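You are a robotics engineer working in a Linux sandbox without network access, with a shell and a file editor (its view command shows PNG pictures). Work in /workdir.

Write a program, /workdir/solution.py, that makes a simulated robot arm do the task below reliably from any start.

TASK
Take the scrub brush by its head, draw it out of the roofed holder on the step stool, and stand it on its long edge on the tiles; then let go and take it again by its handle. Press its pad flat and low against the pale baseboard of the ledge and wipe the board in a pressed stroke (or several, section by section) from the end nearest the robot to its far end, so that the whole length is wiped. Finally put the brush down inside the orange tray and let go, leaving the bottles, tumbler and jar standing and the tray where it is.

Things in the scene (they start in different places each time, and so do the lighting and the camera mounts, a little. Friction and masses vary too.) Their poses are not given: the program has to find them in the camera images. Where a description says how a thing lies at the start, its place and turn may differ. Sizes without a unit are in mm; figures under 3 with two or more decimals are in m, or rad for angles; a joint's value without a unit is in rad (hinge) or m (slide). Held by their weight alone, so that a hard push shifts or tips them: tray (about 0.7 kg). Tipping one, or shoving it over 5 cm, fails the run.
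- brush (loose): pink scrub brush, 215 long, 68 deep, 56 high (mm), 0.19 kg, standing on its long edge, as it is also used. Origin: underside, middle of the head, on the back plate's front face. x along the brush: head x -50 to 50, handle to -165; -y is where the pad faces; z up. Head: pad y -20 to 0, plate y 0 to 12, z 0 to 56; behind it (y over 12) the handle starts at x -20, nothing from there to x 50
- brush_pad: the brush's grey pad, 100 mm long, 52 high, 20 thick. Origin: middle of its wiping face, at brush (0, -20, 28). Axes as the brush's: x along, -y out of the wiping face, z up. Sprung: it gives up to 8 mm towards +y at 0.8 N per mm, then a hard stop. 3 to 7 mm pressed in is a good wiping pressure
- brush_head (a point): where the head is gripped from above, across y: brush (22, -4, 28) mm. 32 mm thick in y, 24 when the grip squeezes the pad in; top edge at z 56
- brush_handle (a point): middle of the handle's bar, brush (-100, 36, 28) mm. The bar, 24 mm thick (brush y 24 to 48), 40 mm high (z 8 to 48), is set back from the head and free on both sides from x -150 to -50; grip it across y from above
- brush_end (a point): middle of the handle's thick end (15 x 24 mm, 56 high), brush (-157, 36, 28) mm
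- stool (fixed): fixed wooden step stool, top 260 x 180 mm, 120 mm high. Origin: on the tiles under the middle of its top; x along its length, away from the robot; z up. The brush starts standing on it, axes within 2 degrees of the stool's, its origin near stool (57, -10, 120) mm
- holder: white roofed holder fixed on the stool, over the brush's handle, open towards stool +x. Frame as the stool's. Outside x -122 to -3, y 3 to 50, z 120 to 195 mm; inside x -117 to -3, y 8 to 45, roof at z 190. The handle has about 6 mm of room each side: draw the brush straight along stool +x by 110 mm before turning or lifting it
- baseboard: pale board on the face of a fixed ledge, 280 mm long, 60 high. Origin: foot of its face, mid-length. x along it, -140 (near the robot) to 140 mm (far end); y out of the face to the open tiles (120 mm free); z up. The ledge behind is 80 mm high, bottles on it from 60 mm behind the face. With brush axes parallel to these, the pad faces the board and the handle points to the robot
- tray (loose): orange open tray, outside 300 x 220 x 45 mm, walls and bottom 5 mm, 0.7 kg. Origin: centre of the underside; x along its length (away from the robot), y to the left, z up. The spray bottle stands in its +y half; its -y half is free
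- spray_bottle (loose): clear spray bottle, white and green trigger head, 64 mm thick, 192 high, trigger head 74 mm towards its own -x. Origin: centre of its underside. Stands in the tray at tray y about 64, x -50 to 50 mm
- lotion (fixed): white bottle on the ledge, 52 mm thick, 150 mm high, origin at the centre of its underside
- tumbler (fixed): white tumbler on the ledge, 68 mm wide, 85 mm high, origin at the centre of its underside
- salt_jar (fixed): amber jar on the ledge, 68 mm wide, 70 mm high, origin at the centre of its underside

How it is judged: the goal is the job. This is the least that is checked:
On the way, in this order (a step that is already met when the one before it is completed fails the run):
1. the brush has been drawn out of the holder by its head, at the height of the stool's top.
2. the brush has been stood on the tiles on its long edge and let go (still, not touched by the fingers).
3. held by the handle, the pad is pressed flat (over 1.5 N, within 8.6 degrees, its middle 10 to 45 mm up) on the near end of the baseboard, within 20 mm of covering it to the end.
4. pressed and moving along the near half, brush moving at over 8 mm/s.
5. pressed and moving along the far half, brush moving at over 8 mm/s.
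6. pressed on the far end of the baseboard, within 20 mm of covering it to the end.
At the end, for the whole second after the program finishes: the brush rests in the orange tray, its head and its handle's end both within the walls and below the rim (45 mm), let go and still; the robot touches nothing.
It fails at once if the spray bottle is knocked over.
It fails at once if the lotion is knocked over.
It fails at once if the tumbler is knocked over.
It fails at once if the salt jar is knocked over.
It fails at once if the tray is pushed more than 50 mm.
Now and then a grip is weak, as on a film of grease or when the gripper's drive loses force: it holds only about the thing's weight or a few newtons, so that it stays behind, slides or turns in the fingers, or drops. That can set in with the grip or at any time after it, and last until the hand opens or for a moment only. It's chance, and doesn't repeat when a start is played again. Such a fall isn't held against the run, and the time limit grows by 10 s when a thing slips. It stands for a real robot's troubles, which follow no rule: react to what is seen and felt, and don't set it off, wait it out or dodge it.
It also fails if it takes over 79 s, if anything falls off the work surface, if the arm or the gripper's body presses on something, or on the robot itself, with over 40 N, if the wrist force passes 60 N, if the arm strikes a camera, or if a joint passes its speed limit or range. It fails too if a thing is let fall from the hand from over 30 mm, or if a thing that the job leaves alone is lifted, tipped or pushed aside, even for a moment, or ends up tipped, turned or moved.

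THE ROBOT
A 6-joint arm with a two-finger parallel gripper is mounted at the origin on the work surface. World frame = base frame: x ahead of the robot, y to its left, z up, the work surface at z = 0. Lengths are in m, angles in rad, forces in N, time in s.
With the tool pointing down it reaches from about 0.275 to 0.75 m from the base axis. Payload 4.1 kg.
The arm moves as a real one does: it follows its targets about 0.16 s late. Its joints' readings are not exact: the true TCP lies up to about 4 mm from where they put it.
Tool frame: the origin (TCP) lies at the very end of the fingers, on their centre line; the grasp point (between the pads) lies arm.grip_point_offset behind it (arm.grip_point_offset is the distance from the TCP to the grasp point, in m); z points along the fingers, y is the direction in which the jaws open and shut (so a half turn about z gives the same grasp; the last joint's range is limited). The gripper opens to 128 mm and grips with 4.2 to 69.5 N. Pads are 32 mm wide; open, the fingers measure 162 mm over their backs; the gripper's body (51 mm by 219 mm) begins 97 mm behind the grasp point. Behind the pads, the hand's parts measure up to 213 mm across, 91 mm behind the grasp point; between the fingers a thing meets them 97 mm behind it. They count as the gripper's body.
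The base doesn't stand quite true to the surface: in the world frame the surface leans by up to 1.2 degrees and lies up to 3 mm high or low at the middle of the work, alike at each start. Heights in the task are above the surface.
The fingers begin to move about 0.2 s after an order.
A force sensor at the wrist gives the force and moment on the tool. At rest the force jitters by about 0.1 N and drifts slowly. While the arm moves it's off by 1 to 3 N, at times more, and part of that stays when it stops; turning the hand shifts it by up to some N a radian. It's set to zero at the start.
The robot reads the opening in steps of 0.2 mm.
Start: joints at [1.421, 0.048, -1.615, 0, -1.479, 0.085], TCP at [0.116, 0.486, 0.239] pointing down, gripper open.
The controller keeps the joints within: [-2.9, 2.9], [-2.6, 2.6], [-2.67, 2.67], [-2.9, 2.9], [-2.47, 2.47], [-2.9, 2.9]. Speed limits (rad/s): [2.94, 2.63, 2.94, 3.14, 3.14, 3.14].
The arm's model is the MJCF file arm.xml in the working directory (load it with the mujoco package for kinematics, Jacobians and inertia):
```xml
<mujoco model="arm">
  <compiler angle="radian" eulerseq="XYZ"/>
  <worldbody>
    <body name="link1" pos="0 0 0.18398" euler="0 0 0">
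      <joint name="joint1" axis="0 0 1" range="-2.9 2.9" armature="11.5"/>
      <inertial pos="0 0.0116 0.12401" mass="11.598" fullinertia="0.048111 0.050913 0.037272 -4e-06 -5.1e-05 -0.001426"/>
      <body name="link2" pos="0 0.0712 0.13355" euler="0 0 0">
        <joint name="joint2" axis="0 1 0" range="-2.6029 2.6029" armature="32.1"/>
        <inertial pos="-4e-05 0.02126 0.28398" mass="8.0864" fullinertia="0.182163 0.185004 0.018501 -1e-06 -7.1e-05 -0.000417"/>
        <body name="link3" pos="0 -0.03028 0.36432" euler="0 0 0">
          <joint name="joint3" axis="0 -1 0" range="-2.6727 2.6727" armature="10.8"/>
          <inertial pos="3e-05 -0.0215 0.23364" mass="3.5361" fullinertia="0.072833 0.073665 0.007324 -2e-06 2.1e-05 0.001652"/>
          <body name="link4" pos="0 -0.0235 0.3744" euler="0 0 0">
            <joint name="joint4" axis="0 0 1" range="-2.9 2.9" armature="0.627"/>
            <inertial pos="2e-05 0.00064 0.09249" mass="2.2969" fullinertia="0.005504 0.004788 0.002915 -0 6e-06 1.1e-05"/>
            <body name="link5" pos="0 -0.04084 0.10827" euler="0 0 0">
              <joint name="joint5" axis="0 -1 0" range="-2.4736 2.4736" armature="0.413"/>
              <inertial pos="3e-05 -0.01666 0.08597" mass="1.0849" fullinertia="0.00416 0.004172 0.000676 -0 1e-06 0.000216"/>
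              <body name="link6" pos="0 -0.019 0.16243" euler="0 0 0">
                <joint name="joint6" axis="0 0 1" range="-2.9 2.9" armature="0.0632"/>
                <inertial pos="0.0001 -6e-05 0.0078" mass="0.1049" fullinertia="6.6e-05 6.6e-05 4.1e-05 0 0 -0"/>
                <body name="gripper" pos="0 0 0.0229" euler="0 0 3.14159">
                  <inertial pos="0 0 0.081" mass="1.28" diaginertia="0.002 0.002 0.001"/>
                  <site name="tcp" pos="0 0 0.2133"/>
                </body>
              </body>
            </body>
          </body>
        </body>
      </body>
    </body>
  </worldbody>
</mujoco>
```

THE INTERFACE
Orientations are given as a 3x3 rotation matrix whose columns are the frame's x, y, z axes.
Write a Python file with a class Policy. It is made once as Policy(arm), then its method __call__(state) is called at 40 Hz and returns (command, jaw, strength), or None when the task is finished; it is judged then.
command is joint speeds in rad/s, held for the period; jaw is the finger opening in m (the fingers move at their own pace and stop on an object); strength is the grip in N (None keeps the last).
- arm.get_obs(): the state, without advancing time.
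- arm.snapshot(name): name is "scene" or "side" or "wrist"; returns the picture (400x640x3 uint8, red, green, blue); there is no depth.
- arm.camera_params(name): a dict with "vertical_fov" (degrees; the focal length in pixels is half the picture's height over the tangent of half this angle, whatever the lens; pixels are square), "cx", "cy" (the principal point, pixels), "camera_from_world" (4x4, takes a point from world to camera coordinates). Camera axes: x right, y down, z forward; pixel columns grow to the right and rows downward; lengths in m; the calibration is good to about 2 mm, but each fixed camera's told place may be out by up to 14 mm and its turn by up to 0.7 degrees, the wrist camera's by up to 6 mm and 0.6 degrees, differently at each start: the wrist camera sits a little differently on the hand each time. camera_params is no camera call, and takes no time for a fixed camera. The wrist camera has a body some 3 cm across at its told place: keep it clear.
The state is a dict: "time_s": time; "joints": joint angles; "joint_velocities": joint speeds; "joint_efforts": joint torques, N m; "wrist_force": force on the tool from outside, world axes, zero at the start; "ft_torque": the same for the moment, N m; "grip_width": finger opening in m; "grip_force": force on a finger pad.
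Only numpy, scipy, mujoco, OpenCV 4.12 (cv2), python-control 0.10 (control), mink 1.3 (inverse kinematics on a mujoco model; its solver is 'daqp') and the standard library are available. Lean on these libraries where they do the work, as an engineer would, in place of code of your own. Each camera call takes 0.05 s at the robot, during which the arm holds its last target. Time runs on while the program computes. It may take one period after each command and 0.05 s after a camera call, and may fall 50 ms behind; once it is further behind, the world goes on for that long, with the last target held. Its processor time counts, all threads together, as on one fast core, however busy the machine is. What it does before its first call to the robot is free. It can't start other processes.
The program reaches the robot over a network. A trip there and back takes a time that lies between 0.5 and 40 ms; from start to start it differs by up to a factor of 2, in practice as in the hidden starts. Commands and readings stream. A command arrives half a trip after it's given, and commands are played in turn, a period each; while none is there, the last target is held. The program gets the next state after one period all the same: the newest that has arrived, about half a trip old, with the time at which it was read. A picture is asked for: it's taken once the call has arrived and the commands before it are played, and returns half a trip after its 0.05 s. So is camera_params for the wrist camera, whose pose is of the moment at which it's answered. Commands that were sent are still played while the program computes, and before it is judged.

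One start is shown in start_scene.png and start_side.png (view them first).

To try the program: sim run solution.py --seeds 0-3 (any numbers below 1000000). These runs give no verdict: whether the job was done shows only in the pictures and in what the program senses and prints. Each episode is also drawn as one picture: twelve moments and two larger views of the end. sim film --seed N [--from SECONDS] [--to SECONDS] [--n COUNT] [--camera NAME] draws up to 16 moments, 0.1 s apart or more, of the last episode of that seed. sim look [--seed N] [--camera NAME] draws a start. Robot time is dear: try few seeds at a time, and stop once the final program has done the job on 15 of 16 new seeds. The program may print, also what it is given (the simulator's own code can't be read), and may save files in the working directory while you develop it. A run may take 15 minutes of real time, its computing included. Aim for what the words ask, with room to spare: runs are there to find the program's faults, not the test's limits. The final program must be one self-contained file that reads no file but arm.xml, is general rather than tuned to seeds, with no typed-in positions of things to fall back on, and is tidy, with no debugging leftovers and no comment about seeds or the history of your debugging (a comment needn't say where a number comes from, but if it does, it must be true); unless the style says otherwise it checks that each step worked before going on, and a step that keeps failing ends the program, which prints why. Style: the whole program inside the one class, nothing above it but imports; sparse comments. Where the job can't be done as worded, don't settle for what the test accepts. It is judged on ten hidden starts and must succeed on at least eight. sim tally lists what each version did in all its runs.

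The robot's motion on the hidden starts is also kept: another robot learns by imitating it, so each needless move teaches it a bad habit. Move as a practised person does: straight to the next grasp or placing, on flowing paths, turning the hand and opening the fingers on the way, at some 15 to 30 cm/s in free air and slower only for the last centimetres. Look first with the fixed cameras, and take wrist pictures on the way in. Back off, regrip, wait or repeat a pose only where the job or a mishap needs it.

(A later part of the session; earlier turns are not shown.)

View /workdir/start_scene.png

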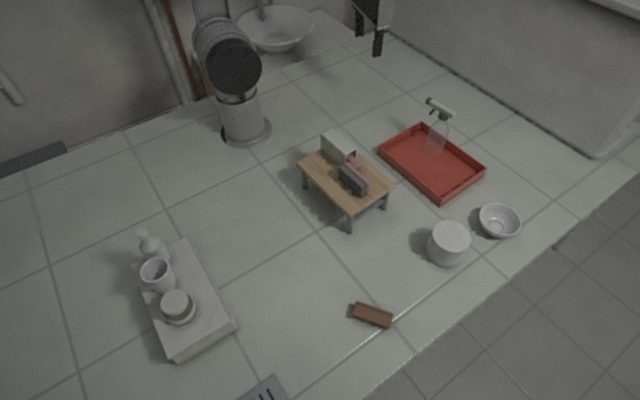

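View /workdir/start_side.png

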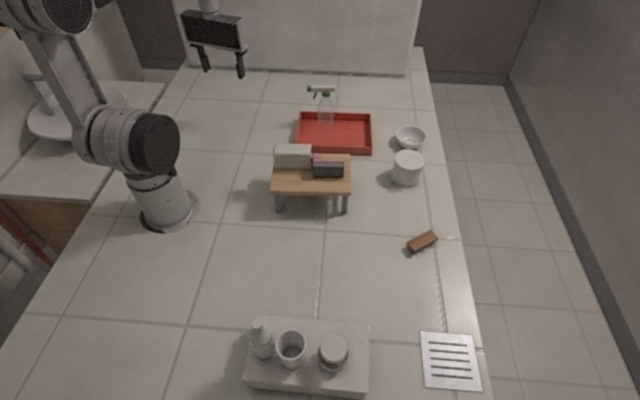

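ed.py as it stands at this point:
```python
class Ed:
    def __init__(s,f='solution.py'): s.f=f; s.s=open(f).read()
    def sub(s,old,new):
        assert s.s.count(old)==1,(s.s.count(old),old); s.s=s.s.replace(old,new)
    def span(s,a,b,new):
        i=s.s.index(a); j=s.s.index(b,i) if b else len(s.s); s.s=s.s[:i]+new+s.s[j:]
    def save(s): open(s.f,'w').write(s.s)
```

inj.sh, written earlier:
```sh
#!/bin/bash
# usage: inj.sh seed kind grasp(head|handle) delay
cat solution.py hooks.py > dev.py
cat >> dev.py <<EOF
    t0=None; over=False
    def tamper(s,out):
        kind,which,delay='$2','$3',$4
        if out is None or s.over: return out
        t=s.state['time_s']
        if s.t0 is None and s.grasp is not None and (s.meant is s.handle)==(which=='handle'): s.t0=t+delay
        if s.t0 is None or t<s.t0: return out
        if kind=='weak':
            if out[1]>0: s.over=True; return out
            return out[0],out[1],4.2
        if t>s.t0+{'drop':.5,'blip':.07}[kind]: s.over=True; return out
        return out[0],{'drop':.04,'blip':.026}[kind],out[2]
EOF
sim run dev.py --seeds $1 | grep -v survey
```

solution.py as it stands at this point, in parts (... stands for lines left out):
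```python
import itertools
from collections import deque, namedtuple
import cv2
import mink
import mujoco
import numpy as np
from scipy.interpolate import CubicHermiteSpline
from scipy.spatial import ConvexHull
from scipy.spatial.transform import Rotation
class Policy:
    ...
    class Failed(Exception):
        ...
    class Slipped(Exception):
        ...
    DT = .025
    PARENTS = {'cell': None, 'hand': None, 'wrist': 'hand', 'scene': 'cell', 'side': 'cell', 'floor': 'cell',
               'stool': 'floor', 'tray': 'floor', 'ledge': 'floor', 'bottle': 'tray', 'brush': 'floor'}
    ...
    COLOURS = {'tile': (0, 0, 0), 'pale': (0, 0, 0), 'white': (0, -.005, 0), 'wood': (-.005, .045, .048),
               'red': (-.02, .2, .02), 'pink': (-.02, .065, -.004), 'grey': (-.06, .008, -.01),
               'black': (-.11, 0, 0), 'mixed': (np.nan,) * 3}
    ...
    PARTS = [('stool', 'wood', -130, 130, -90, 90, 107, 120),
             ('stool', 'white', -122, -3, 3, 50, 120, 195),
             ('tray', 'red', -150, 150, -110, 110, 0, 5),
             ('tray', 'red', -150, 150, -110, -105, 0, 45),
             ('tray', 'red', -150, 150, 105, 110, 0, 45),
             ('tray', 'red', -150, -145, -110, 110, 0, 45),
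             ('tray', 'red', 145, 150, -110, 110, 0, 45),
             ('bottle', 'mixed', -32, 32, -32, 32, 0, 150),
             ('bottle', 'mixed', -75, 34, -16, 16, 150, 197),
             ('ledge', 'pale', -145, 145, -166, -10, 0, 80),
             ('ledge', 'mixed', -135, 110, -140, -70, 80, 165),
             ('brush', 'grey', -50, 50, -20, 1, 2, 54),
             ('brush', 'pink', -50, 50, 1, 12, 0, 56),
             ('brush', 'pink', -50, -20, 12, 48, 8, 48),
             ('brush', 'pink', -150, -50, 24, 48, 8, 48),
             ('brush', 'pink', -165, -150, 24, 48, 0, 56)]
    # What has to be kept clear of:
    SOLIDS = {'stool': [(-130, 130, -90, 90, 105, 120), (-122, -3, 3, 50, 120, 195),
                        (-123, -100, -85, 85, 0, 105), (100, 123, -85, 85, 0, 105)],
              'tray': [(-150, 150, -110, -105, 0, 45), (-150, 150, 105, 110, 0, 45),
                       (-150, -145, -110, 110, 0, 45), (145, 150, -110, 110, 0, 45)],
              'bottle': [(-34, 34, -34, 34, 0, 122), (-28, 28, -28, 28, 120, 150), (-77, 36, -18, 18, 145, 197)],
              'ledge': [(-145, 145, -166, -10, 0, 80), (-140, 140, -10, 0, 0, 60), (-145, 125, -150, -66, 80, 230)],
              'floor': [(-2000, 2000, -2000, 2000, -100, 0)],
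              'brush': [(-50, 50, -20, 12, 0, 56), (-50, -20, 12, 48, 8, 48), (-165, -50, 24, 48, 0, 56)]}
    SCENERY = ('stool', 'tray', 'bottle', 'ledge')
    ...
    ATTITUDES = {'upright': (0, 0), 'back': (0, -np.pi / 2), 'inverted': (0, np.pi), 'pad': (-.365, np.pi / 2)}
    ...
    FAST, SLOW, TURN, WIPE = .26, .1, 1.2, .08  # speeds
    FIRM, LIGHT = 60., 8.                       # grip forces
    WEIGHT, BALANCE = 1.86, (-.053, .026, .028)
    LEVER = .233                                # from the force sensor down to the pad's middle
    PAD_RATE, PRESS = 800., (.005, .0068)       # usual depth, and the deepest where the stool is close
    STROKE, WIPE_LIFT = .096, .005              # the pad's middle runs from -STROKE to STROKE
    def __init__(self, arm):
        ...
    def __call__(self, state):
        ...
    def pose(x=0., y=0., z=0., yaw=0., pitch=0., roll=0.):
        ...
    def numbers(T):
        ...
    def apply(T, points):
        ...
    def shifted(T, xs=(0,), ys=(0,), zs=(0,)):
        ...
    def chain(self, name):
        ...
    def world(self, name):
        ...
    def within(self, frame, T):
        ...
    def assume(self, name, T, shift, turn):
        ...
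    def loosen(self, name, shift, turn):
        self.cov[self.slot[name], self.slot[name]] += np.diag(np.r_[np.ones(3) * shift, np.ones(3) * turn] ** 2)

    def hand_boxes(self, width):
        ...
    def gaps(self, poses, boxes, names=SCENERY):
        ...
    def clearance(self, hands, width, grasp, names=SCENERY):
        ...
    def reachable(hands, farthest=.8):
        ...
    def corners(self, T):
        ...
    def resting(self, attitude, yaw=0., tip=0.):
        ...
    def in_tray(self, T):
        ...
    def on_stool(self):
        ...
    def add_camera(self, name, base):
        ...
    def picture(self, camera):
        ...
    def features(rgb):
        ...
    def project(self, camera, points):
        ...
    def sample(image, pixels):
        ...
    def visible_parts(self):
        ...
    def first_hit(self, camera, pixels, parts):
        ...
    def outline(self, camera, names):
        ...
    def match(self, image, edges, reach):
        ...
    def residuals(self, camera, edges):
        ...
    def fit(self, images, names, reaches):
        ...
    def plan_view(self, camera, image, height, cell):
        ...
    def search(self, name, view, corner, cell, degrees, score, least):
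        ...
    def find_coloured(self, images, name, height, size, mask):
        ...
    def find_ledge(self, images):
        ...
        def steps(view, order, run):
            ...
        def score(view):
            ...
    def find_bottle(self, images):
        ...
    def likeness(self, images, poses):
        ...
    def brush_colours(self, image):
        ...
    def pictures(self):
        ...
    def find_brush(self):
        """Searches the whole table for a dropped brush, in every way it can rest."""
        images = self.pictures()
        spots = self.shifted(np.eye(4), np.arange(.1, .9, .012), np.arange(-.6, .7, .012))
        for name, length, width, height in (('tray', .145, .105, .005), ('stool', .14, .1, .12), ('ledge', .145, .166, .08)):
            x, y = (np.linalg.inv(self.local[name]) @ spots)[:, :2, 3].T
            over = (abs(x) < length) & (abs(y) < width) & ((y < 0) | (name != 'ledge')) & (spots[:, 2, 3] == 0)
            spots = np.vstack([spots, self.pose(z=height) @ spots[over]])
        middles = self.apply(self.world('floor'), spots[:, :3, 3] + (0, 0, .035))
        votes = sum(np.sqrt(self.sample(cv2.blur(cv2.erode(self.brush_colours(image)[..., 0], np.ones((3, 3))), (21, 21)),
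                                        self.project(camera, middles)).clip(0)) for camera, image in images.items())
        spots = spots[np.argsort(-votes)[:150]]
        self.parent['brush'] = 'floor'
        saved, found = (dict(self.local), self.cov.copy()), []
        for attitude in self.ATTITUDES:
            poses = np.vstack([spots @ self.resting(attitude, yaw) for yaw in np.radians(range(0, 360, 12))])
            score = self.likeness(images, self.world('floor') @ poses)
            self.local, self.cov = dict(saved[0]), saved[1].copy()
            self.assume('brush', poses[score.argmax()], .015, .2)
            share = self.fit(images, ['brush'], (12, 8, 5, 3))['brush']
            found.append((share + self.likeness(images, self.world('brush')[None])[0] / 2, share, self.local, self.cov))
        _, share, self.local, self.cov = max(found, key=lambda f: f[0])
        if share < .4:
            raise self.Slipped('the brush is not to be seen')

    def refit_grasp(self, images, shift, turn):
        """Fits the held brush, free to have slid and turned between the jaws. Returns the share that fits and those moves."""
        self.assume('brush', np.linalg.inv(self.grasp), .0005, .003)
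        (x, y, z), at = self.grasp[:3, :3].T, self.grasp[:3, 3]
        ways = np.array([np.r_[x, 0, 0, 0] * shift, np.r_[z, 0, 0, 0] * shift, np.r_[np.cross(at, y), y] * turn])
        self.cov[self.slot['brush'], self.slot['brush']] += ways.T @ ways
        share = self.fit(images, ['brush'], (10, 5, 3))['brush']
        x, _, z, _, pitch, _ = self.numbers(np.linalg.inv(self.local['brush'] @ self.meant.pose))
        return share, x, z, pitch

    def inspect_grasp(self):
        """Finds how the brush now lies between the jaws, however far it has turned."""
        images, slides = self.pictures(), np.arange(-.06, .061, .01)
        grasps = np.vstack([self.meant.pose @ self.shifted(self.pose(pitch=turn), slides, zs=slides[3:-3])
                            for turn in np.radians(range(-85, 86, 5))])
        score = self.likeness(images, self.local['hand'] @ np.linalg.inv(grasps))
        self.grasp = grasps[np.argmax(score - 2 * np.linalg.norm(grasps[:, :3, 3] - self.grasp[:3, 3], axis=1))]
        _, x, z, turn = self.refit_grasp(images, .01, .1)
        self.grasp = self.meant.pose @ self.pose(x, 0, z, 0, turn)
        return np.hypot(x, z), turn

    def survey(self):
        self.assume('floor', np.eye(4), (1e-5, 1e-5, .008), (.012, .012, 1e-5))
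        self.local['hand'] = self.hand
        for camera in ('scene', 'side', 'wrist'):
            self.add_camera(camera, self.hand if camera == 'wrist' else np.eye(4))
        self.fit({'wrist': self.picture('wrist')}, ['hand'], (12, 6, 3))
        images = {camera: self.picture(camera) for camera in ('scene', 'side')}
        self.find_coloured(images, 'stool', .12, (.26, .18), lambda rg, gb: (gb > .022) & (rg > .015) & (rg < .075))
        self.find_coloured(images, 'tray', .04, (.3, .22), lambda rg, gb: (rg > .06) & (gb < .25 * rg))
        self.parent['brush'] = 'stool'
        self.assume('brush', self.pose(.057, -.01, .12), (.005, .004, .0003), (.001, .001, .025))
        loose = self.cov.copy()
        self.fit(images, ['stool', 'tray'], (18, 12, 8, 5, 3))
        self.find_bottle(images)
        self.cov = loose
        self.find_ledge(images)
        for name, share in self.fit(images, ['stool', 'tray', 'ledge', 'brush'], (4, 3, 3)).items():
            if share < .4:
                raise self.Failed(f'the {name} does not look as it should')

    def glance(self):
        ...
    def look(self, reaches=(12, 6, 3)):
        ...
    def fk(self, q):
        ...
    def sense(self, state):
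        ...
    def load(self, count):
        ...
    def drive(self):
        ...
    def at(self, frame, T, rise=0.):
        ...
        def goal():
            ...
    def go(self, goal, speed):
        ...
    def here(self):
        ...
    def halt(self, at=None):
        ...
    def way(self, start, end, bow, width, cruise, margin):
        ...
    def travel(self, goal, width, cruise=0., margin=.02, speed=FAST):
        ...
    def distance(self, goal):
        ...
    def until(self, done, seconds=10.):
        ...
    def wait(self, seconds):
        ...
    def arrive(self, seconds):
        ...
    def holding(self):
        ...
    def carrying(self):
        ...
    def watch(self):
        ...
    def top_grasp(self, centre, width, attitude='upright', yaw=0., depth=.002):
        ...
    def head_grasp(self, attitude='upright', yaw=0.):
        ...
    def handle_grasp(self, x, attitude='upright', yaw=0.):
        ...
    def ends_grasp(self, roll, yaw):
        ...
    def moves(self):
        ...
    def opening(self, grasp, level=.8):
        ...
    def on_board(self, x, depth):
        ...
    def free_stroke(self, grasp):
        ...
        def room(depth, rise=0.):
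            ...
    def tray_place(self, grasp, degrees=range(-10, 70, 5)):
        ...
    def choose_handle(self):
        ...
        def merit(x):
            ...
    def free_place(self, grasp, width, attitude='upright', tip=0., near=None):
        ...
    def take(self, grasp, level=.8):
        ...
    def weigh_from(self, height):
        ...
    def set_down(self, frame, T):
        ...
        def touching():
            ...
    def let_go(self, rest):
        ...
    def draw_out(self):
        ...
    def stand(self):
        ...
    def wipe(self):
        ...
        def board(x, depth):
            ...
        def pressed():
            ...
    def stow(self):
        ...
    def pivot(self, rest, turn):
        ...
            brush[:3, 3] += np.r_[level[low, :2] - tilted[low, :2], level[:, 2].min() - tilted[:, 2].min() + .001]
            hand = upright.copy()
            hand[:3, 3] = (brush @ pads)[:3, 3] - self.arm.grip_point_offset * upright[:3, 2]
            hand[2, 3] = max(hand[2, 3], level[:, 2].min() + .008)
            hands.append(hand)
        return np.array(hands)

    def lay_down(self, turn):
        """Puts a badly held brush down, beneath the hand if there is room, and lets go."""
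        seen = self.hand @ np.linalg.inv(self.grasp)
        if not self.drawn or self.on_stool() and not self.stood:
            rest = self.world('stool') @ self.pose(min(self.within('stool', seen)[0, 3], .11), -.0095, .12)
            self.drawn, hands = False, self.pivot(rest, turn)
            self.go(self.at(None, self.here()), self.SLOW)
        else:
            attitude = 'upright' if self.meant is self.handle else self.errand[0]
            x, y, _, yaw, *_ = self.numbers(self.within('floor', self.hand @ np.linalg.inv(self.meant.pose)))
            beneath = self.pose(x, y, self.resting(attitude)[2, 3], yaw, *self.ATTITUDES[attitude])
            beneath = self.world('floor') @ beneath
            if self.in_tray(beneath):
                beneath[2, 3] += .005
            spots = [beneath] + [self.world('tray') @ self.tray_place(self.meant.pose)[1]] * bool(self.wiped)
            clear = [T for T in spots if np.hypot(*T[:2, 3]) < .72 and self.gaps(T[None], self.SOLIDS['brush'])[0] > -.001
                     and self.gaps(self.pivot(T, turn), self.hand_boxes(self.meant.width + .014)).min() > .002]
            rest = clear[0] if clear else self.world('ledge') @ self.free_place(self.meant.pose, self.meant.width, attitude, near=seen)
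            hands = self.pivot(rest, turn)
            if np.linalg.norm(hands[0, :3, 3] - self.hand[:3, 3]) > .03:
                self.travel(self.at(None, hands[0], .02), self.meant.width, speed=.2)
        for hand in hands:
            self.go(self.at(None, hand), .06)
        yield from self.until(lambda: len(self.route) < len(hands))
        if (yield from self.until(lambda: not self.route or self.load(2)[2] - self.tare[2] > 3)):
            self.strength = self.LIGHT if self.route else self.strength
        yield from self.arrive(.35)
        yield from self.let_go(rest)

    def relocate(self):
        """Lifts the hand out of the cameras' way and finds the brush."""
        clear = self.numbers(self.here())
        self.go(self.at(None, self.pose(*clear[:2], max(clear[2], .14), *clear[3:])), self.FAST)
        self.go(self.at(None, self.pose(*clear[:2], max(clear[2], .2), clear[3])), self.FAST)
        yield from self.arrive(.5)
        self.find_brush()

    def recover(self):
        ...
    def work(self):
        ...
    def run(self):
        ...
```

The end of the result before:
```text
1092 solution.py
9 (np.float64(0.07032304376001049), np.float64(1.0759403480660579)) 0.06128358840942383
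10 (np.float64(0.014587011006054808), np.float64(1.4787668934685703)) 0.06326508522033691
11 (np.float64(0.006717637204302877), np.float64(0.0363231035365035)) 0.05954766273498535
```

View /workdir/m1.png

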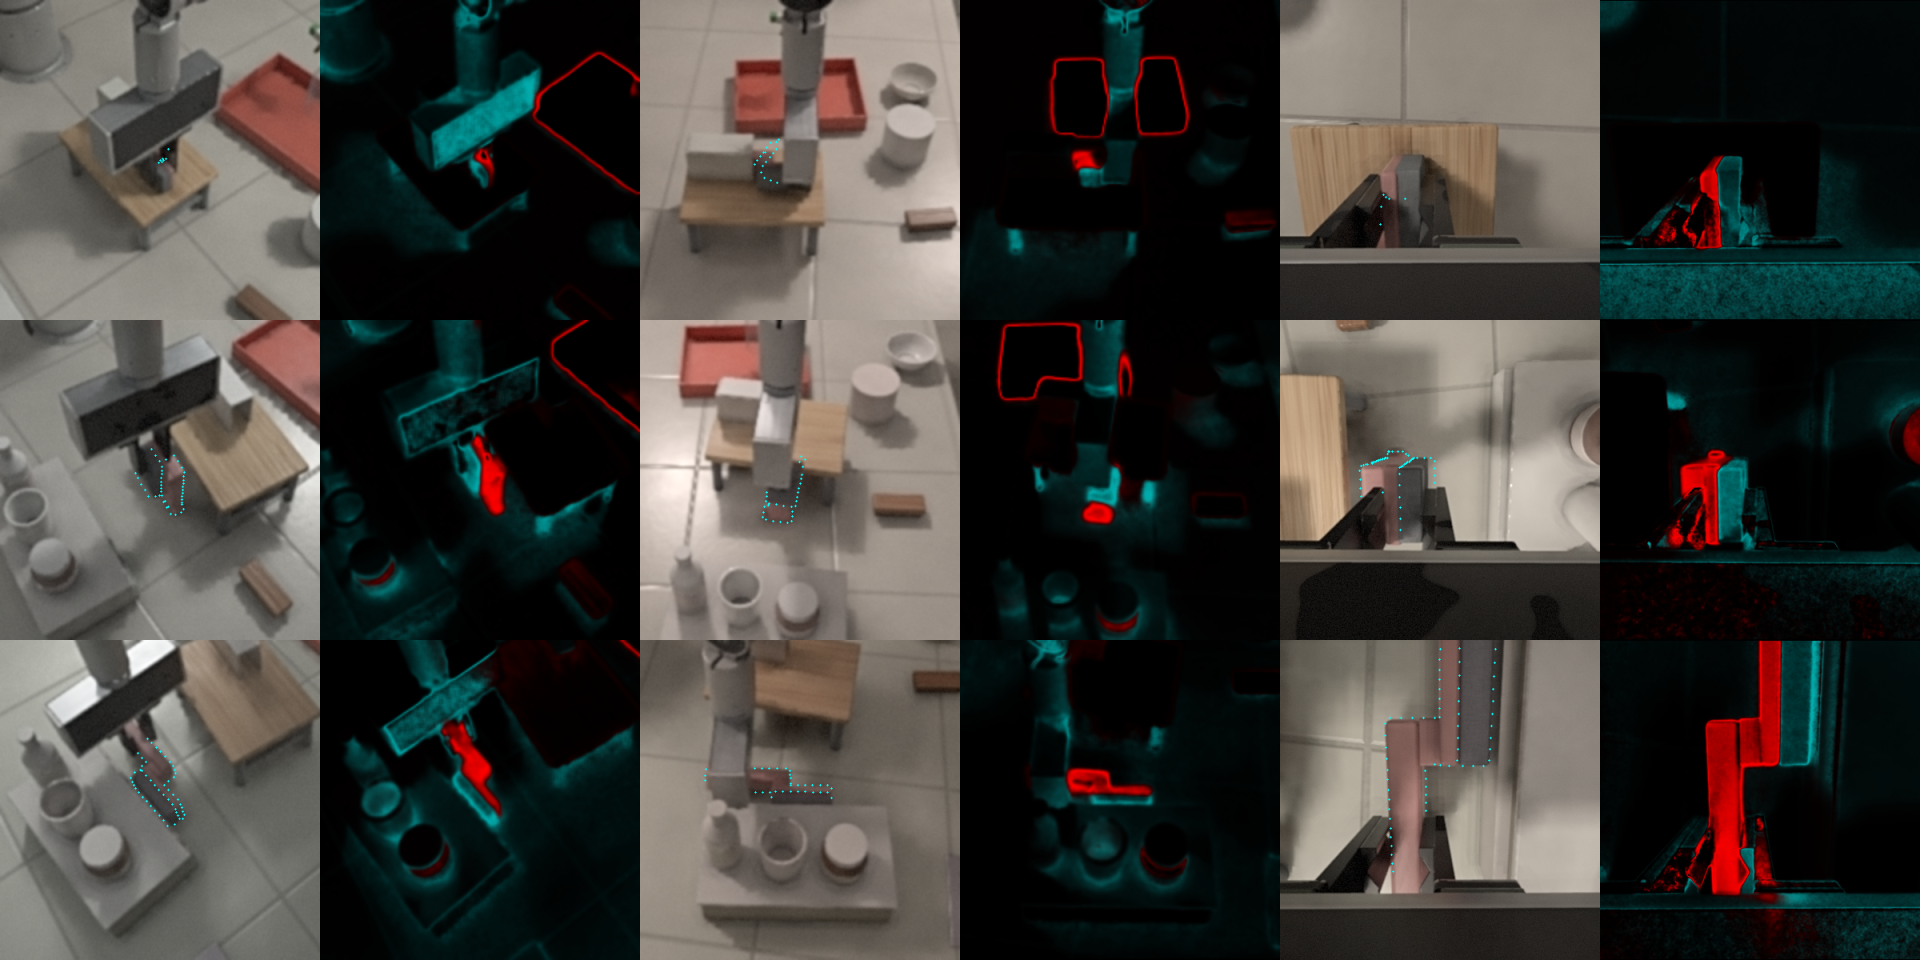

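```bash
cd /workdir; python - <<'E'
from ed import Ed
e=Ed()
e.sub("""    SOLIDS = {'stool': [(-130, 130, -90, 90, 105, 120), (-122, -3, 3, 50, 120, 195),
                        (-123, -100, -85, 85, 0, 105), (100, 123, -85, 85, 0, 105)],""","""    SOLIDS = {'stool': [(-130, 130, -90, 90, 105, 120), (-123, -100, -85, 85, 0, 105), (100, 123, -85, 85, 0, 105),
                        (-122, -3, 3, 8, 120, 195), (-122, -3, 45, 50, 120, 195), (-122, -3, 3, 50, 190, 195)],""")
e.span("    def inspect_grasp","    def survey",'''    def inspect_grasp(self):
        """Finds how the brush now lies between the jaws. Returns how far it has slid and turned."""
        images, slides = self.pictures(), np.arange(-.06, .061, .01)
        grasps = np.vstack([self.meant.pose @ self.shifted(self.pose(pitch=turn), slides, zs=slides[3:-2])
                            for turn in np.radians(range(-85, 86, 5))])
        poses, hands = self.local['hand'] @ np.linalg.inv(grasps), self.world('brush') @ grasps
        possible = ((self.gaps(poses, self.SOLIDS['brush'], self.SCENERY + ('floor',)) > -.008)
                    & (self.gaps(hands, self.hand_boxes(self.meant.width + .018), ('brush',)) > -.004)
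                    & (self.gaps(hands, [(-16, 16, -5, 5, 0, 30)], ('brush',)) < 0))
        likeliest = grasps[np.argmax(self.likeness(images, poses) + 10 * possible)]
        saved, found = (self.local, self.cov), []
        for self.grasp in (self.grasp, likeliest):
            self.local, self.cov = dict(saved[0]), saved[1].copy()
            share, *moves = self.refit_grasp(images, .01, .1)
            found.append((share + self.likeness(images, self.world('brush')[None])[0] / 2, moves, self.local, self.cov))
        _, (x, z, turn), self.local, self.cov = max(found, key=lambda f: f[0])
        self.grasp = self.meant.pose @ self.pose(x, 0, z, 0, turn)
        return np.hypot(x, z), turn

''')
e.save()
E
OMP_NUM_THREADS=1 python t13.py 9 10 11; ./inj.sh 3 weak head 0; ./inj.sh 5 weak head 2.3; ./inj.sh 6 weak handle 3.5
```

```text
9 (np.float64(0.004225778465061458), np.float64(0.031039236346848027)) 0.13634085655212402
10 (np.float64(0.014587011006054808), np.float64(1.4787668934685703)) 0.14731550216674805
11 (np.float64(0.0014687535926458516), np.float64(-0.026421992430295915)) 0.1414332389831543
seed 3: ran (29.11 s, 0.68 s of it while the program computed)
  peaks (forces smoothed over 0.04 s; joint_speed as a share of its limit): {'wrist_N': 14.78, 'joint_speed': 0.26}
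  printed:
    4.49 took [20.6, 0.0, 26.7, 0.0, -0.1, 0.0] w 0.0227
    At 4.5 s the grip has gone weak.
    5.37 in hand [ 0.794  0.003 -0.003  0.034]
    5.37 in hand [ 0.7   -0.001 -0.003  0.031]
    5.97 let go, off by [1.0, -0.2, 2.0]
    8.51 took [20.8, 0.0, 26.8, 0.0, -0.1, 0.0] w 0.0231
    9.68 place [-93.0, 60.0, 0.0, 0.0, -0.0, 0.0]
    12.93 let go, off by [0.8, -0.4, 0.6]
    15.47 took [-106.7, 36.0, 27.3, 0.0, -0.1, 0.0] w 0.0238
    15.47 stroke [-0.096  -0.096   0.096   0.096   0.0619]
    21.27 in hand [ 0.81  -0.003  0.002  0.006]
    24.23 in hand [ 0.849 -0.004  0.001  0.007]
    26.25 let go, off by [0.9, -0.2, -0.9]
    27.75 in tray [45.2, -20.3, 4.7, 30.1, -0.0, 0.0]
    Done.
    log 12
seed 3 drawn, picture: /workdir/pics/film_54_3.png
1 run
seed 5: ran (31.94 s, 1.14 s of it while the program computed)
  peaks (forces smoothed over 0.04 s; joint_speed as a share of its limit): {'wrist_N': 12.21, 'joint_speed': 0.41}
  printed:
    4.59 took [20.6, 0.0, 26.7, 0.0, -0.1, 0.0] w 0.0231
    5.79 place [-108.0, 60.0, 0.0, 0.0, -0.0, 0.0]
    At 6.9 s the grip has gone weak.
    7.77 in hand [ 0.316 -0.007  0.002 -0.058]
    7.77 in hand [ 0.677 -0.009  0.012  1.486]
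    14.37 let go, off by [58.8, -0.1, 16.7]
    16.82 found [567.6, -129.0, 3.9, -7.2, -3.5, 2.7] 0.39
    19.04 took [-106.6, 36.0, 27.3, 0.0, -0.2, 0.0] w 0.0241
    19.04 stroke [-0.096  -0.096   0.096   0.096   0.0157]
    24.89 in hand [ 0.743 -0.     0.003 -0.053]
    27.72 in hand [ 0.831 -0.001  0.003 -0.026]
    29.07 let go, off by [1.4, 0.5, 4.4]
    30.57 in tray [50.6, -48.7, 4.7, 15.2, -0.0, 0.0]
    Done.
    log 13
seed 5 drawn, picture: /workdir/pics/film_55_5.png
1 run
seed 6: ran (33.92 s, 0.68 s of it while the program computed)
  peaks (forces smoothed over 0.04 s; joint_speed as a share of its limit): {'wrist_N': 16.05, 'joint_speed': 0.3}
  printed:
    4.83 took [20.6, 0.0, 26.7, 0.0, -0.1, 0.0] w 0.0229
    5.98 place [-108.0, 60.0, 0.0, 0.0, -0.0, 0.0]
    9.16 let go, off by [0.7, -0.7, 1.1]
    11.74 took [-106.8, 36.0, 27.2, 0.0, -0.1, 0.0] w 0.0238
    11.74 stroke [-0.096  -0.096   0.096   0.096   0.0141]
    At 15.3 s the grip has gone weak.
    16.37 in hand [ 0.857  0.001  0.001 -0.027]
    16.37 in hand [ 0.844 -0.     0.002 -0.015]
    17.00 let go, off by [0.0, -0.4, 0.2]
    20.18 took [-107.2, 36.0, 27.0, 0.0, -0.1, 0.0] w 0.0238
    20.18 stroke [-0.096  -0.096   0.096   0.096   0.0138]
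    26.04 in hand [ 0.648  0.    -0.001 -0.001]
    28.96 in hand [ 0.962  0.001 -0.001 -0.006]
    31.01 let go, off by [0.9, -0.0, -1.1]
    32.54 in tray [39.2, -21.9, 4.6, 30.1, -0.0, 0.0]
    Done.
    log 14
seed 6 drawn, picture: /workdir/pics/film_56_6.png
1 run
```

```bash
cd /workdir; sim film --seed 5 --from 6.8 --to 18.5 --n 16 --camera side; python plot.py 13 4 21
```

View /workdir/m1.png

View /workdir/m2.png

```text
picture: /workdir/pics/part_1_5.png
```

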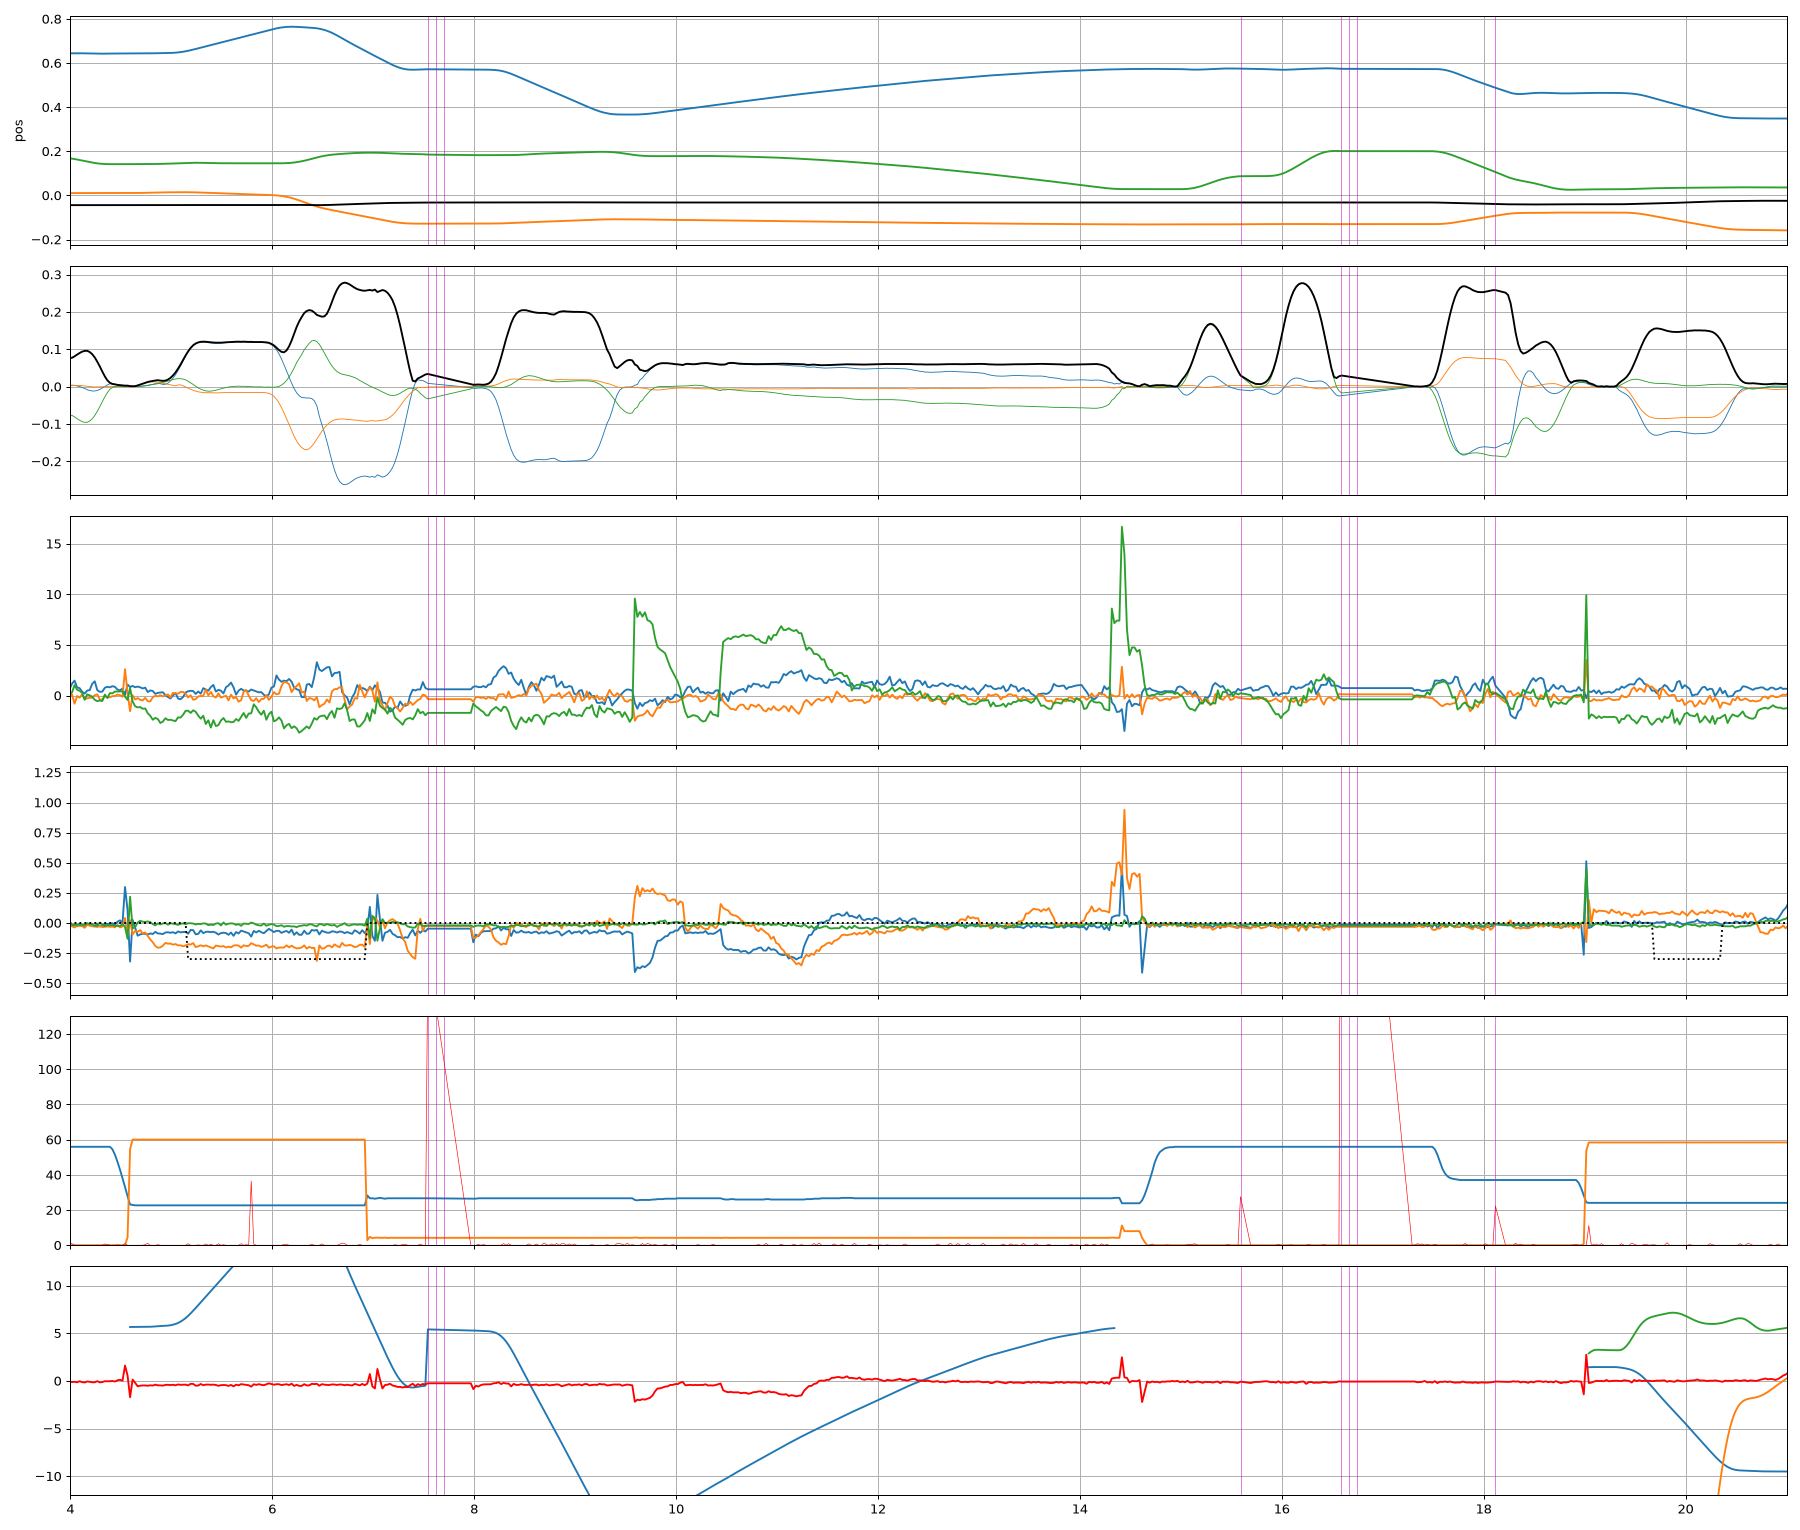

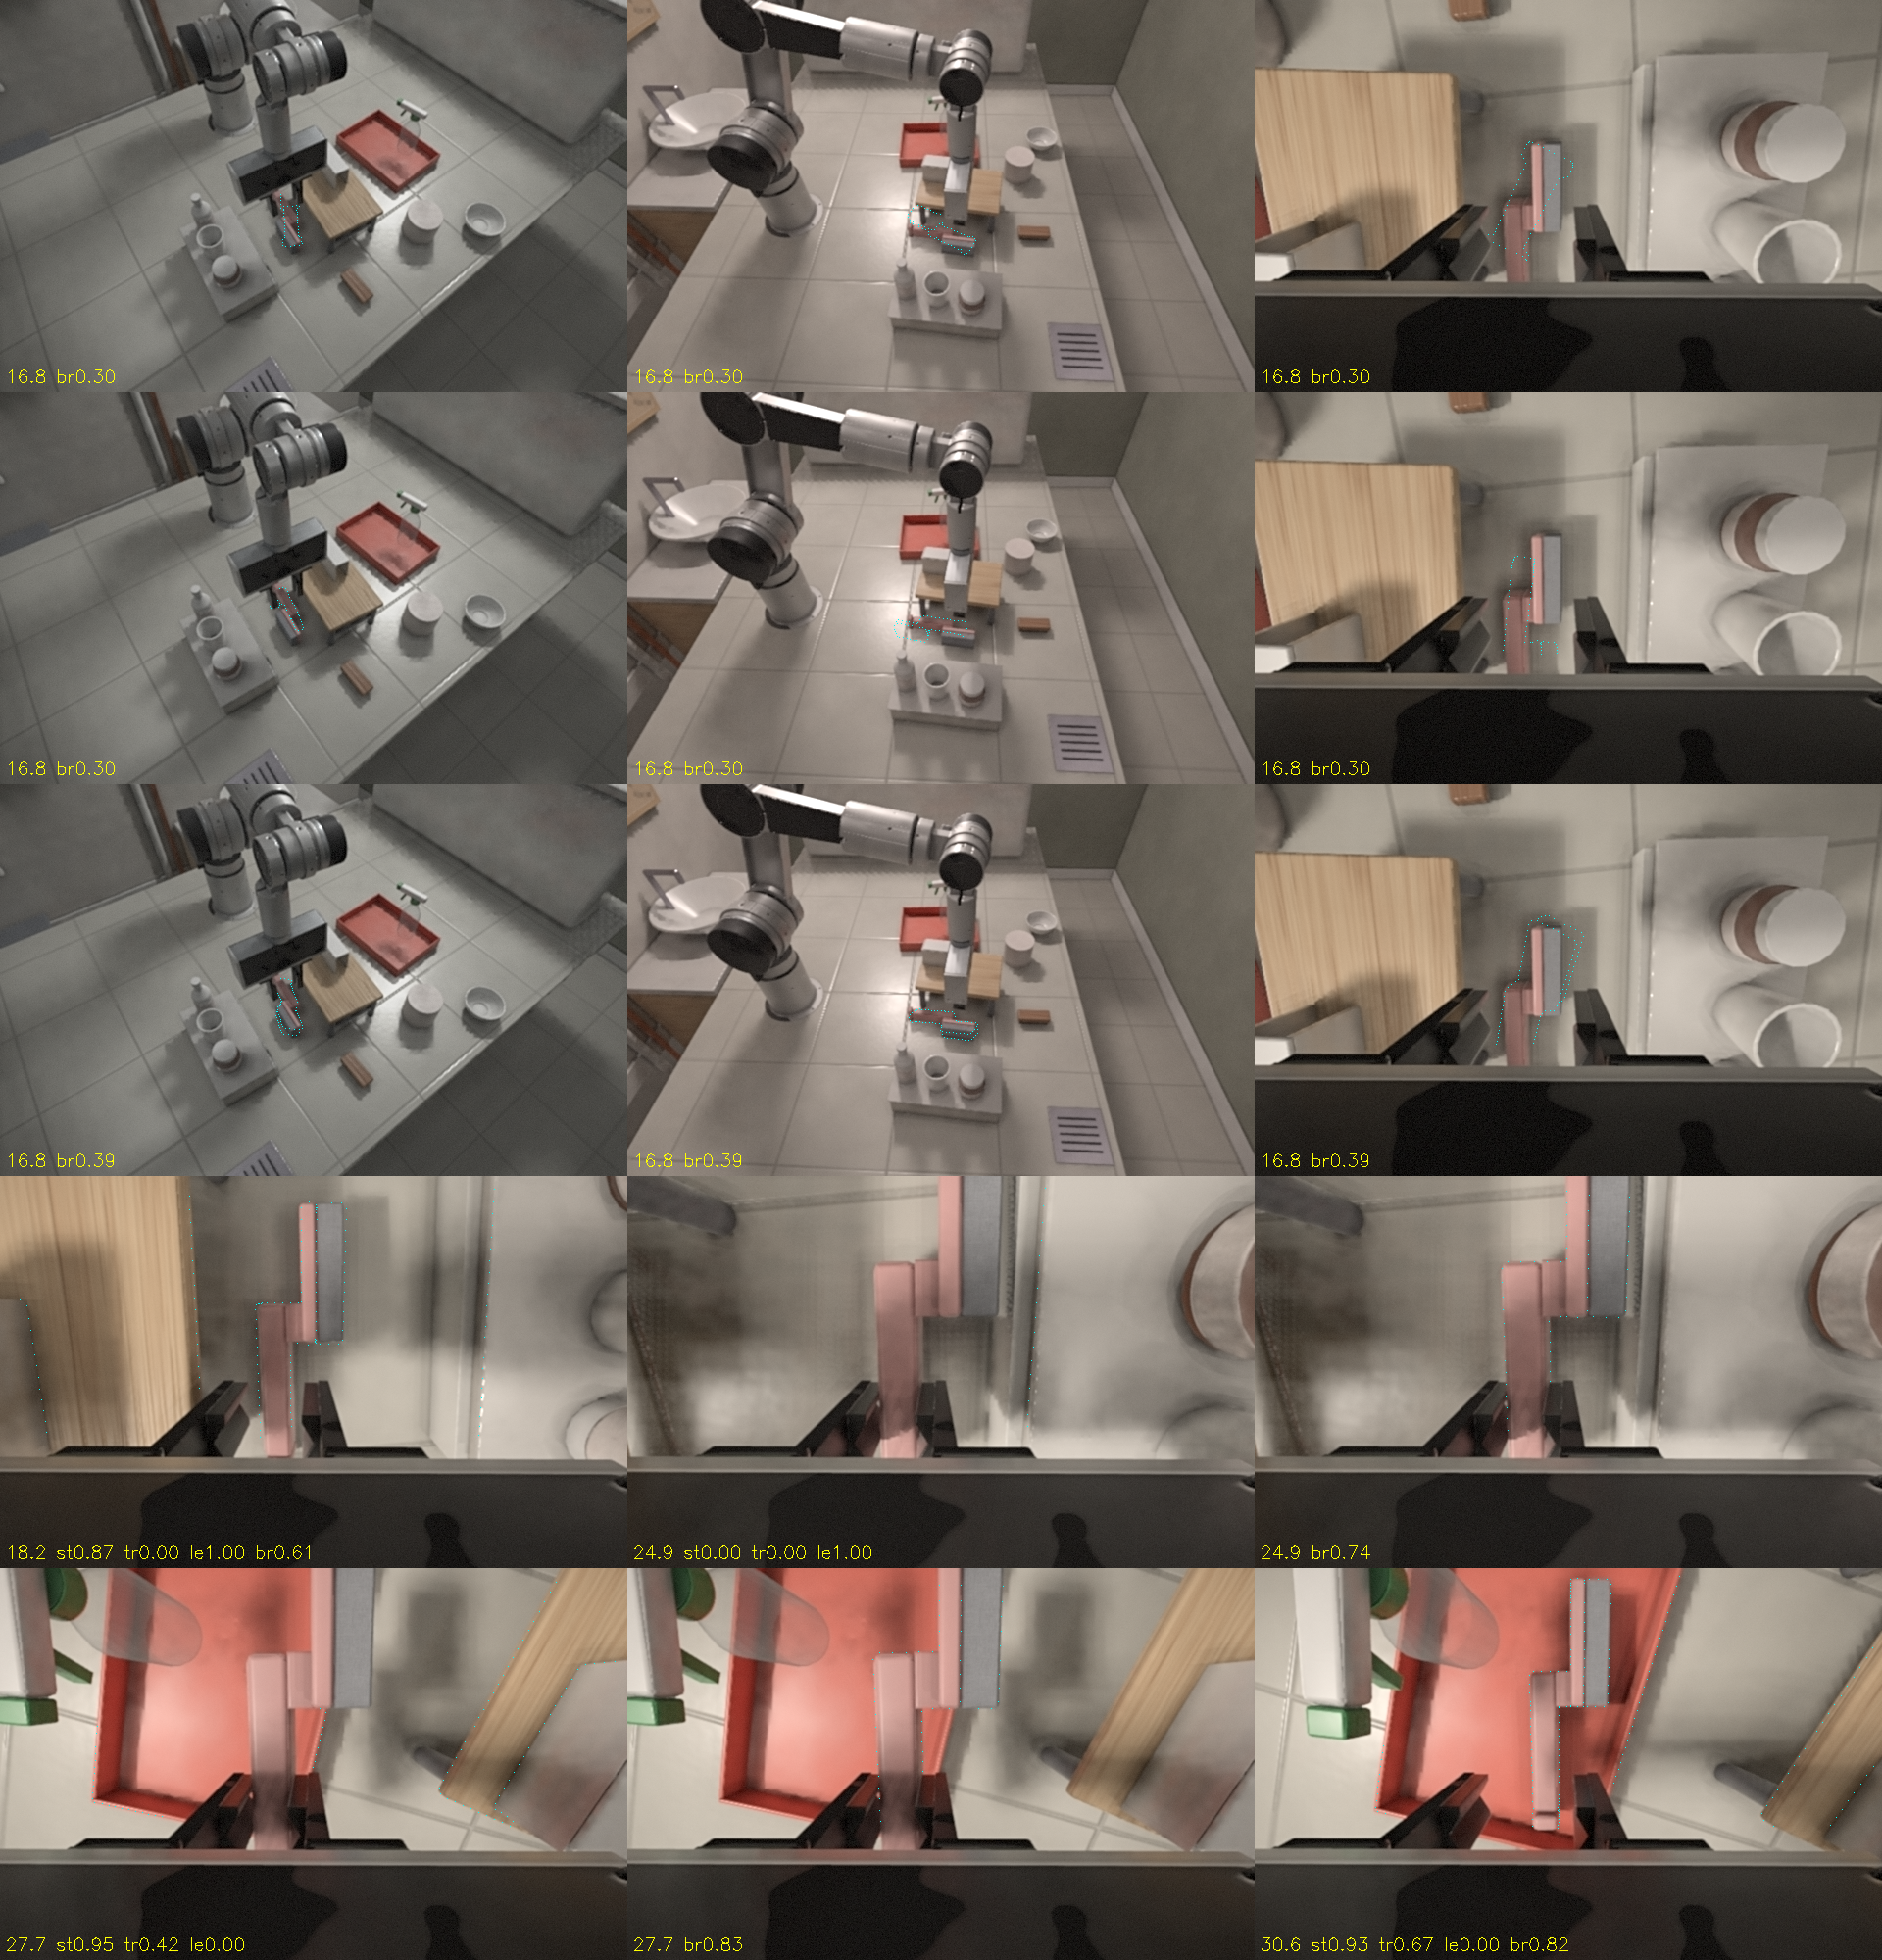

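```bash
cd /workdir; python - <<'E'
from ed import Ed
e=Ed()
e.span("        saved, found = (dict(self.local), self.cov.copy()), []","        if share < .4:\n            raise self.Slipped('the brush is not to be seen')",'''        saved, found = (self.local, self.cov), []
        for attitude in self.ATTITUDES:
            poses = np.vstack([spots @ self.resting(attitude, yaw) for yaw in np.radians(range(0, 360, 12))])
            T = poses[self.likeness(images, self.world('floor') @ poses).argmax()]
            for leaning in (0, 1):
                self.local, self.cov = dict(saved[0]), saved[1].copy()
                self.assume('brush', T, .0005 + .015 * leaning, .003 + .2 * leaning)
                self.let_move('brush', [np.r_[.015 * T[0, :3], 0, 0, 0], np.r_[.015 * T[1, :3], 0, 0, 0], np.r_[0, 0, 0, .2 * T[2, :3]]])
                share = self.fit(images, ['brush'], (12, 8, 5, 3))['brush']
                merit = share + self.likeness(images, self.world('brush')[None])[0] / 2 - .15 * leaning
                found.append((merit, share, self.local, self.cov))
                T = self.local['brush']
        _, share, self.local, self.cov = max(found, key=lambda f: f[0])
''')
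e.sub("""        ways = np.array([np.r_[x, 0, 0, 0] * shift, np.r_[z, 0, 0, 0] * shift, np.r_[np.cross(at, y), y] * turn])
        self.cov[self.slot['brush'], self.slot['brush']] += ways.T @ ways
""","""        self.let_move('brush', [np.r_[x, 0, 0, 0] * shift, np.r_[z, 0, 0, 0] * shift, np.r_[np.cross(at, y), y] * turn])
""")
e.sub("""        self.cov[self.slot[name], self.slot[name]] += np.diag(np.r_[np.ones(3) * shift, np.ones(3) * turn] ** 2)
""","""        self.let_move(name, np.diag(np.r_[np.ones(3) * shift, np.ones(3) * turn]))

    def let_move(self, name, twists):
        self.cov[self.slot[name], self.slot[name]] += np.transpose(twists) @ twists
""")
e.span("    def lay_down","    def relocate",'''    def landing(self, turn):
        """Where to lay a badly held brush: beneath its lowest edge if there is room, else in the tray or nearby."""
        attitude = 'upright' if self.meant is self.handle else self.errand[0]
        yaw = self.numbers(self.within('floor', self.hand @ np.linalg.inv(self.meant.pose)))[3]
        beneath = self.world('floor') @ self.resting(attitude, yaw)
        shift = self.within('floor', self.hand)[:2, 3] - self.within('floor', self.pivot(beneath, turn)[0])[:2, 3]
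        beneath = self.world('floor') @ self.pose(*shift) @ self.resting(attitude, yaw)
        beneath[2, 3] += .005 * self.in_tray(beneath)
        for T in [beneath] + [self.world('tray') @ self.tray_place(self.meant.pose)[1]] * bool(self.wiped):
            hands = self.pivot(T, turn)
            if (self.reachable(hands, .72).all() and self.gaps(T[None], self.SOLIDS['brush'])[0] > -.001
                    and self.gaps(hands, self.hand_boxes(self.meant.width + .014)).min() > .002):
                return T
        return self.world('ledge') @ self.free_place(self.meant.pose, self.meant.width, attitude, near=beneath)

    def lay_down(self, turn):
        """Puts a badly held brush down and lets go; at the holder, it goes back to where the stool bears it."""
        if not self.drawn or self.on_stool():
            x = self.within('stool', self.hand @ np.linalg.inv(self.grasp))[0, 3]
            rest = self.world('stool') @ self.pose(min(x, .11), -.0095, .12)
            hands = self.pivot(rest, turn)
            self.go(self.at('stool', self.pose(x, -.0095, .123) @ self.meant.pose), self.SLOW)
        else:
            rest = self.landing(turn)
            hands = self.pivot(rest, turn)
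            if np.linalg.norm(hands[0, :3, 3] - self.hand[:3, 3]) > .03:
                self.travel(self.at(None, hands[0], .015), self.meant.width, speed=.2)
        for hand, speed in zip(hands, [.05] + [self.SLOW] * (len(hands) - 2) + [.05]):
            self.go(self.at(None, hand), speed)
        yield from self.until(lambda: len(self.route) <= len(hands))
        if (yield from self.until(lambda: self.load(2)[2] - self.tare[2] > 2 or not self.route)) and self.route:
            self.strength = self.LIGHT
        yield from self.arrive(.35)
        yield from self.let_go(rest)

''')
e.save()
E
./inj.sh 8 drop head 2.4; ./inj.sh 9 drop handle 7.2;  ./inj.sh 11 weak handle 7
```

```text
seed 8: ran (25.66 s, 1.31 s of it while the program computed)
  peaks (forces smoothed over 0.04 s; joint_speed as a share of its limit): {'wrist_N': 17.35, 'joint_speed': 0.31}
  printed:
    4.68 took [20.7, 0.0, 26.7, 0.0, -0.1, 0.0] w 0.0229
    5.86 place [-89.7, 47.8, 0.0, 22.9, -0.0, 0.0]
    At 7.3 s the grip has gone weak.
    8.21 in hand [ 0.189  0.008 -0.004 -0.036]
    8.21 in hand [0.291 0.004 0.046 0.319]
    At 8.4 s the brush has left the fingers.
    9.47 found [516.0, -195.5, -0.1, 14.4, -0.0, -0.0] 0.4
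    12.21 took [-123.1, 36.0, 27.2, 0.0, -0.1, 0.0] w 0.0238
    12.21 stroke [-0.096  -0.096   0.096   0.096   0.0141]
    18.27 in hand [ 0.596 -0.001  0.002 -0.006]
    21.19 in hand [ 0.897 -0.001  0.    -0.014]
    22.74 let go, off by [1.0, -0.2, 2.5]
    24.29 in tray [81.5, 43.5, 5.3, 60.5, 0.0, 0.1]
    Done.
    log 15
seed 8 drawn, picture: /workdir/pics/film_57_8.png
1 run
seed 9: ran (36.45 s, 1.59 s of it while the program computed)
  peaks (forces smoothed over 0.04 s; joint_speed as a share of its limit): {'wrist_N': 19.5, 'joint_speed': 0.3}
  printed:
    4.51 took [20.6, 0.0, 26.9, 0.0, -0.1, 0.0] w 0.0229
    5.71 place [-93.0, 72.0, 0.0, 0.0, -0.0, 0.0]
    8.96 let go, off by [1.3, -0.3, 2.2]
    11.49 took [-106.3, 36.0, 27.4, 0.0, -0.2, 0.0] w 0.0238
    11.49 stroke [-0.096  -0.096   0.096   0.096   0.0556]
    At 11.7 s the grip has gone weak.
    12.53 in hand [ 0.877 -0.     0.003  0.001]
    12.53 in hand [ 0.878 -0.001  0.004  0.018]
    12.53 stroke [-0.096  -0.096   0.096   0.096   0.0554]
    18.38 in hand [ 0.733 -0.     0.002 -0.007]
    At 18.9 s the grip has gone weak.
    19.79 in hand [ 0.162  0.    -0.     0.145]
    19.79 in hand [ 0.184  0.019  0.026 -1.477]
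    At 20.0 s the brush has left the fingers.
    20.98 found [631.6, -290.0, 6.2, -6.7, 2.3, -17.5] 0.36
    23.53 took [20.5, 0.0, 26.6, 0.0, -0.1, 0.0] w 0.0229
    23.53 place [-93.0, 72.0, 0.0, 0.0, -0.0, 0.0]
    26.03 let go, off by [0.8, -0.3, -0.3]
    28.62 took [-106.5, 36.0, 27.2, 0.0, -0.2, 0.0] w 0.0238
    31.52 in hand [ 0.927 -0.     0.001 -0.018]
    33.52 let go, off by [0.9, 0.2, -0.6]
    35.06 in tray [50.1, -41.4, 4.8, 15.3, -0.0, 0.1]
    Done.
    log 16
seed 9 drawn, picture: /workdir/pics/film_58_9.png
1 run
seed 11: ran (36.7 s, 1.53 s of it while the program computed)
  peaks (forces smoothed over 0.04 s; joint_speed as a share of its limit): {'wrist_N': 22.93, 'joint_speed': 0.28}
  printed:
    4.44 took [20.6, 0.0, 26.7, 0.0, -0.1, 0.0] w 0.0229
    5.62 place [-123.0, 60.0, 0.0, 0.0, -0.0, 0.0]
    8.77 let go, off by [0.8, -0.3, -0.2]
    11.38 took [-106.7, 36.0, 27.1, 0.0, -0.1, 0.0] w 0.0238
    11.38 stroke [-0.096 -0.096  0.096  0.096  0.014]
    16.68 in hand [ 0.727 -0.     0.    -0.023]
    At 18.4 s the grip has gone weak.
    19.27 in hand [ 0.166 -0.     0.004 -0.008]
    19.27 in hand [ 0.86   0.003  0.003 -0.634]
    19.27 place [-153.0, 444.0, 0.0, 0.0, -0.0, 0.0]
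    23.02 let go, off by [-43.1, 0.5, -55.4]
    25.62 took [-107.0, 36.0, 27.1, 0.0, -0.1, 0.0] w 0.0238
    At 25.8 s the grip has gone weak.
    26.67 in hand [ 0.432  0.001  0.008 -0.098]
    26.67 in hand [ 0.412  0.002  0.02  -0.104]
    At 26.9 s the brush has left the fingers.
    28.17 found [403.6, 163.4, 0.1, 0.3, -0.0, 0.0] 0.35
    30.48 took [-107.0, 36.0, 27.1, 0.0, -0.1, 0.0] w 0.0238
    31.93 in hand [ 0.982  0.001 -0.    -0.022]
    33.78 let go, off by [0.9, 0.4, 0.4]
    35.32 in tray [40.1, -22.4, 4.6, 29.8, -0.0, 0.1]
    Done.
    log 17
seed 11 drawn, picture: /workdir/pics/film_59_11.png
1 run
```

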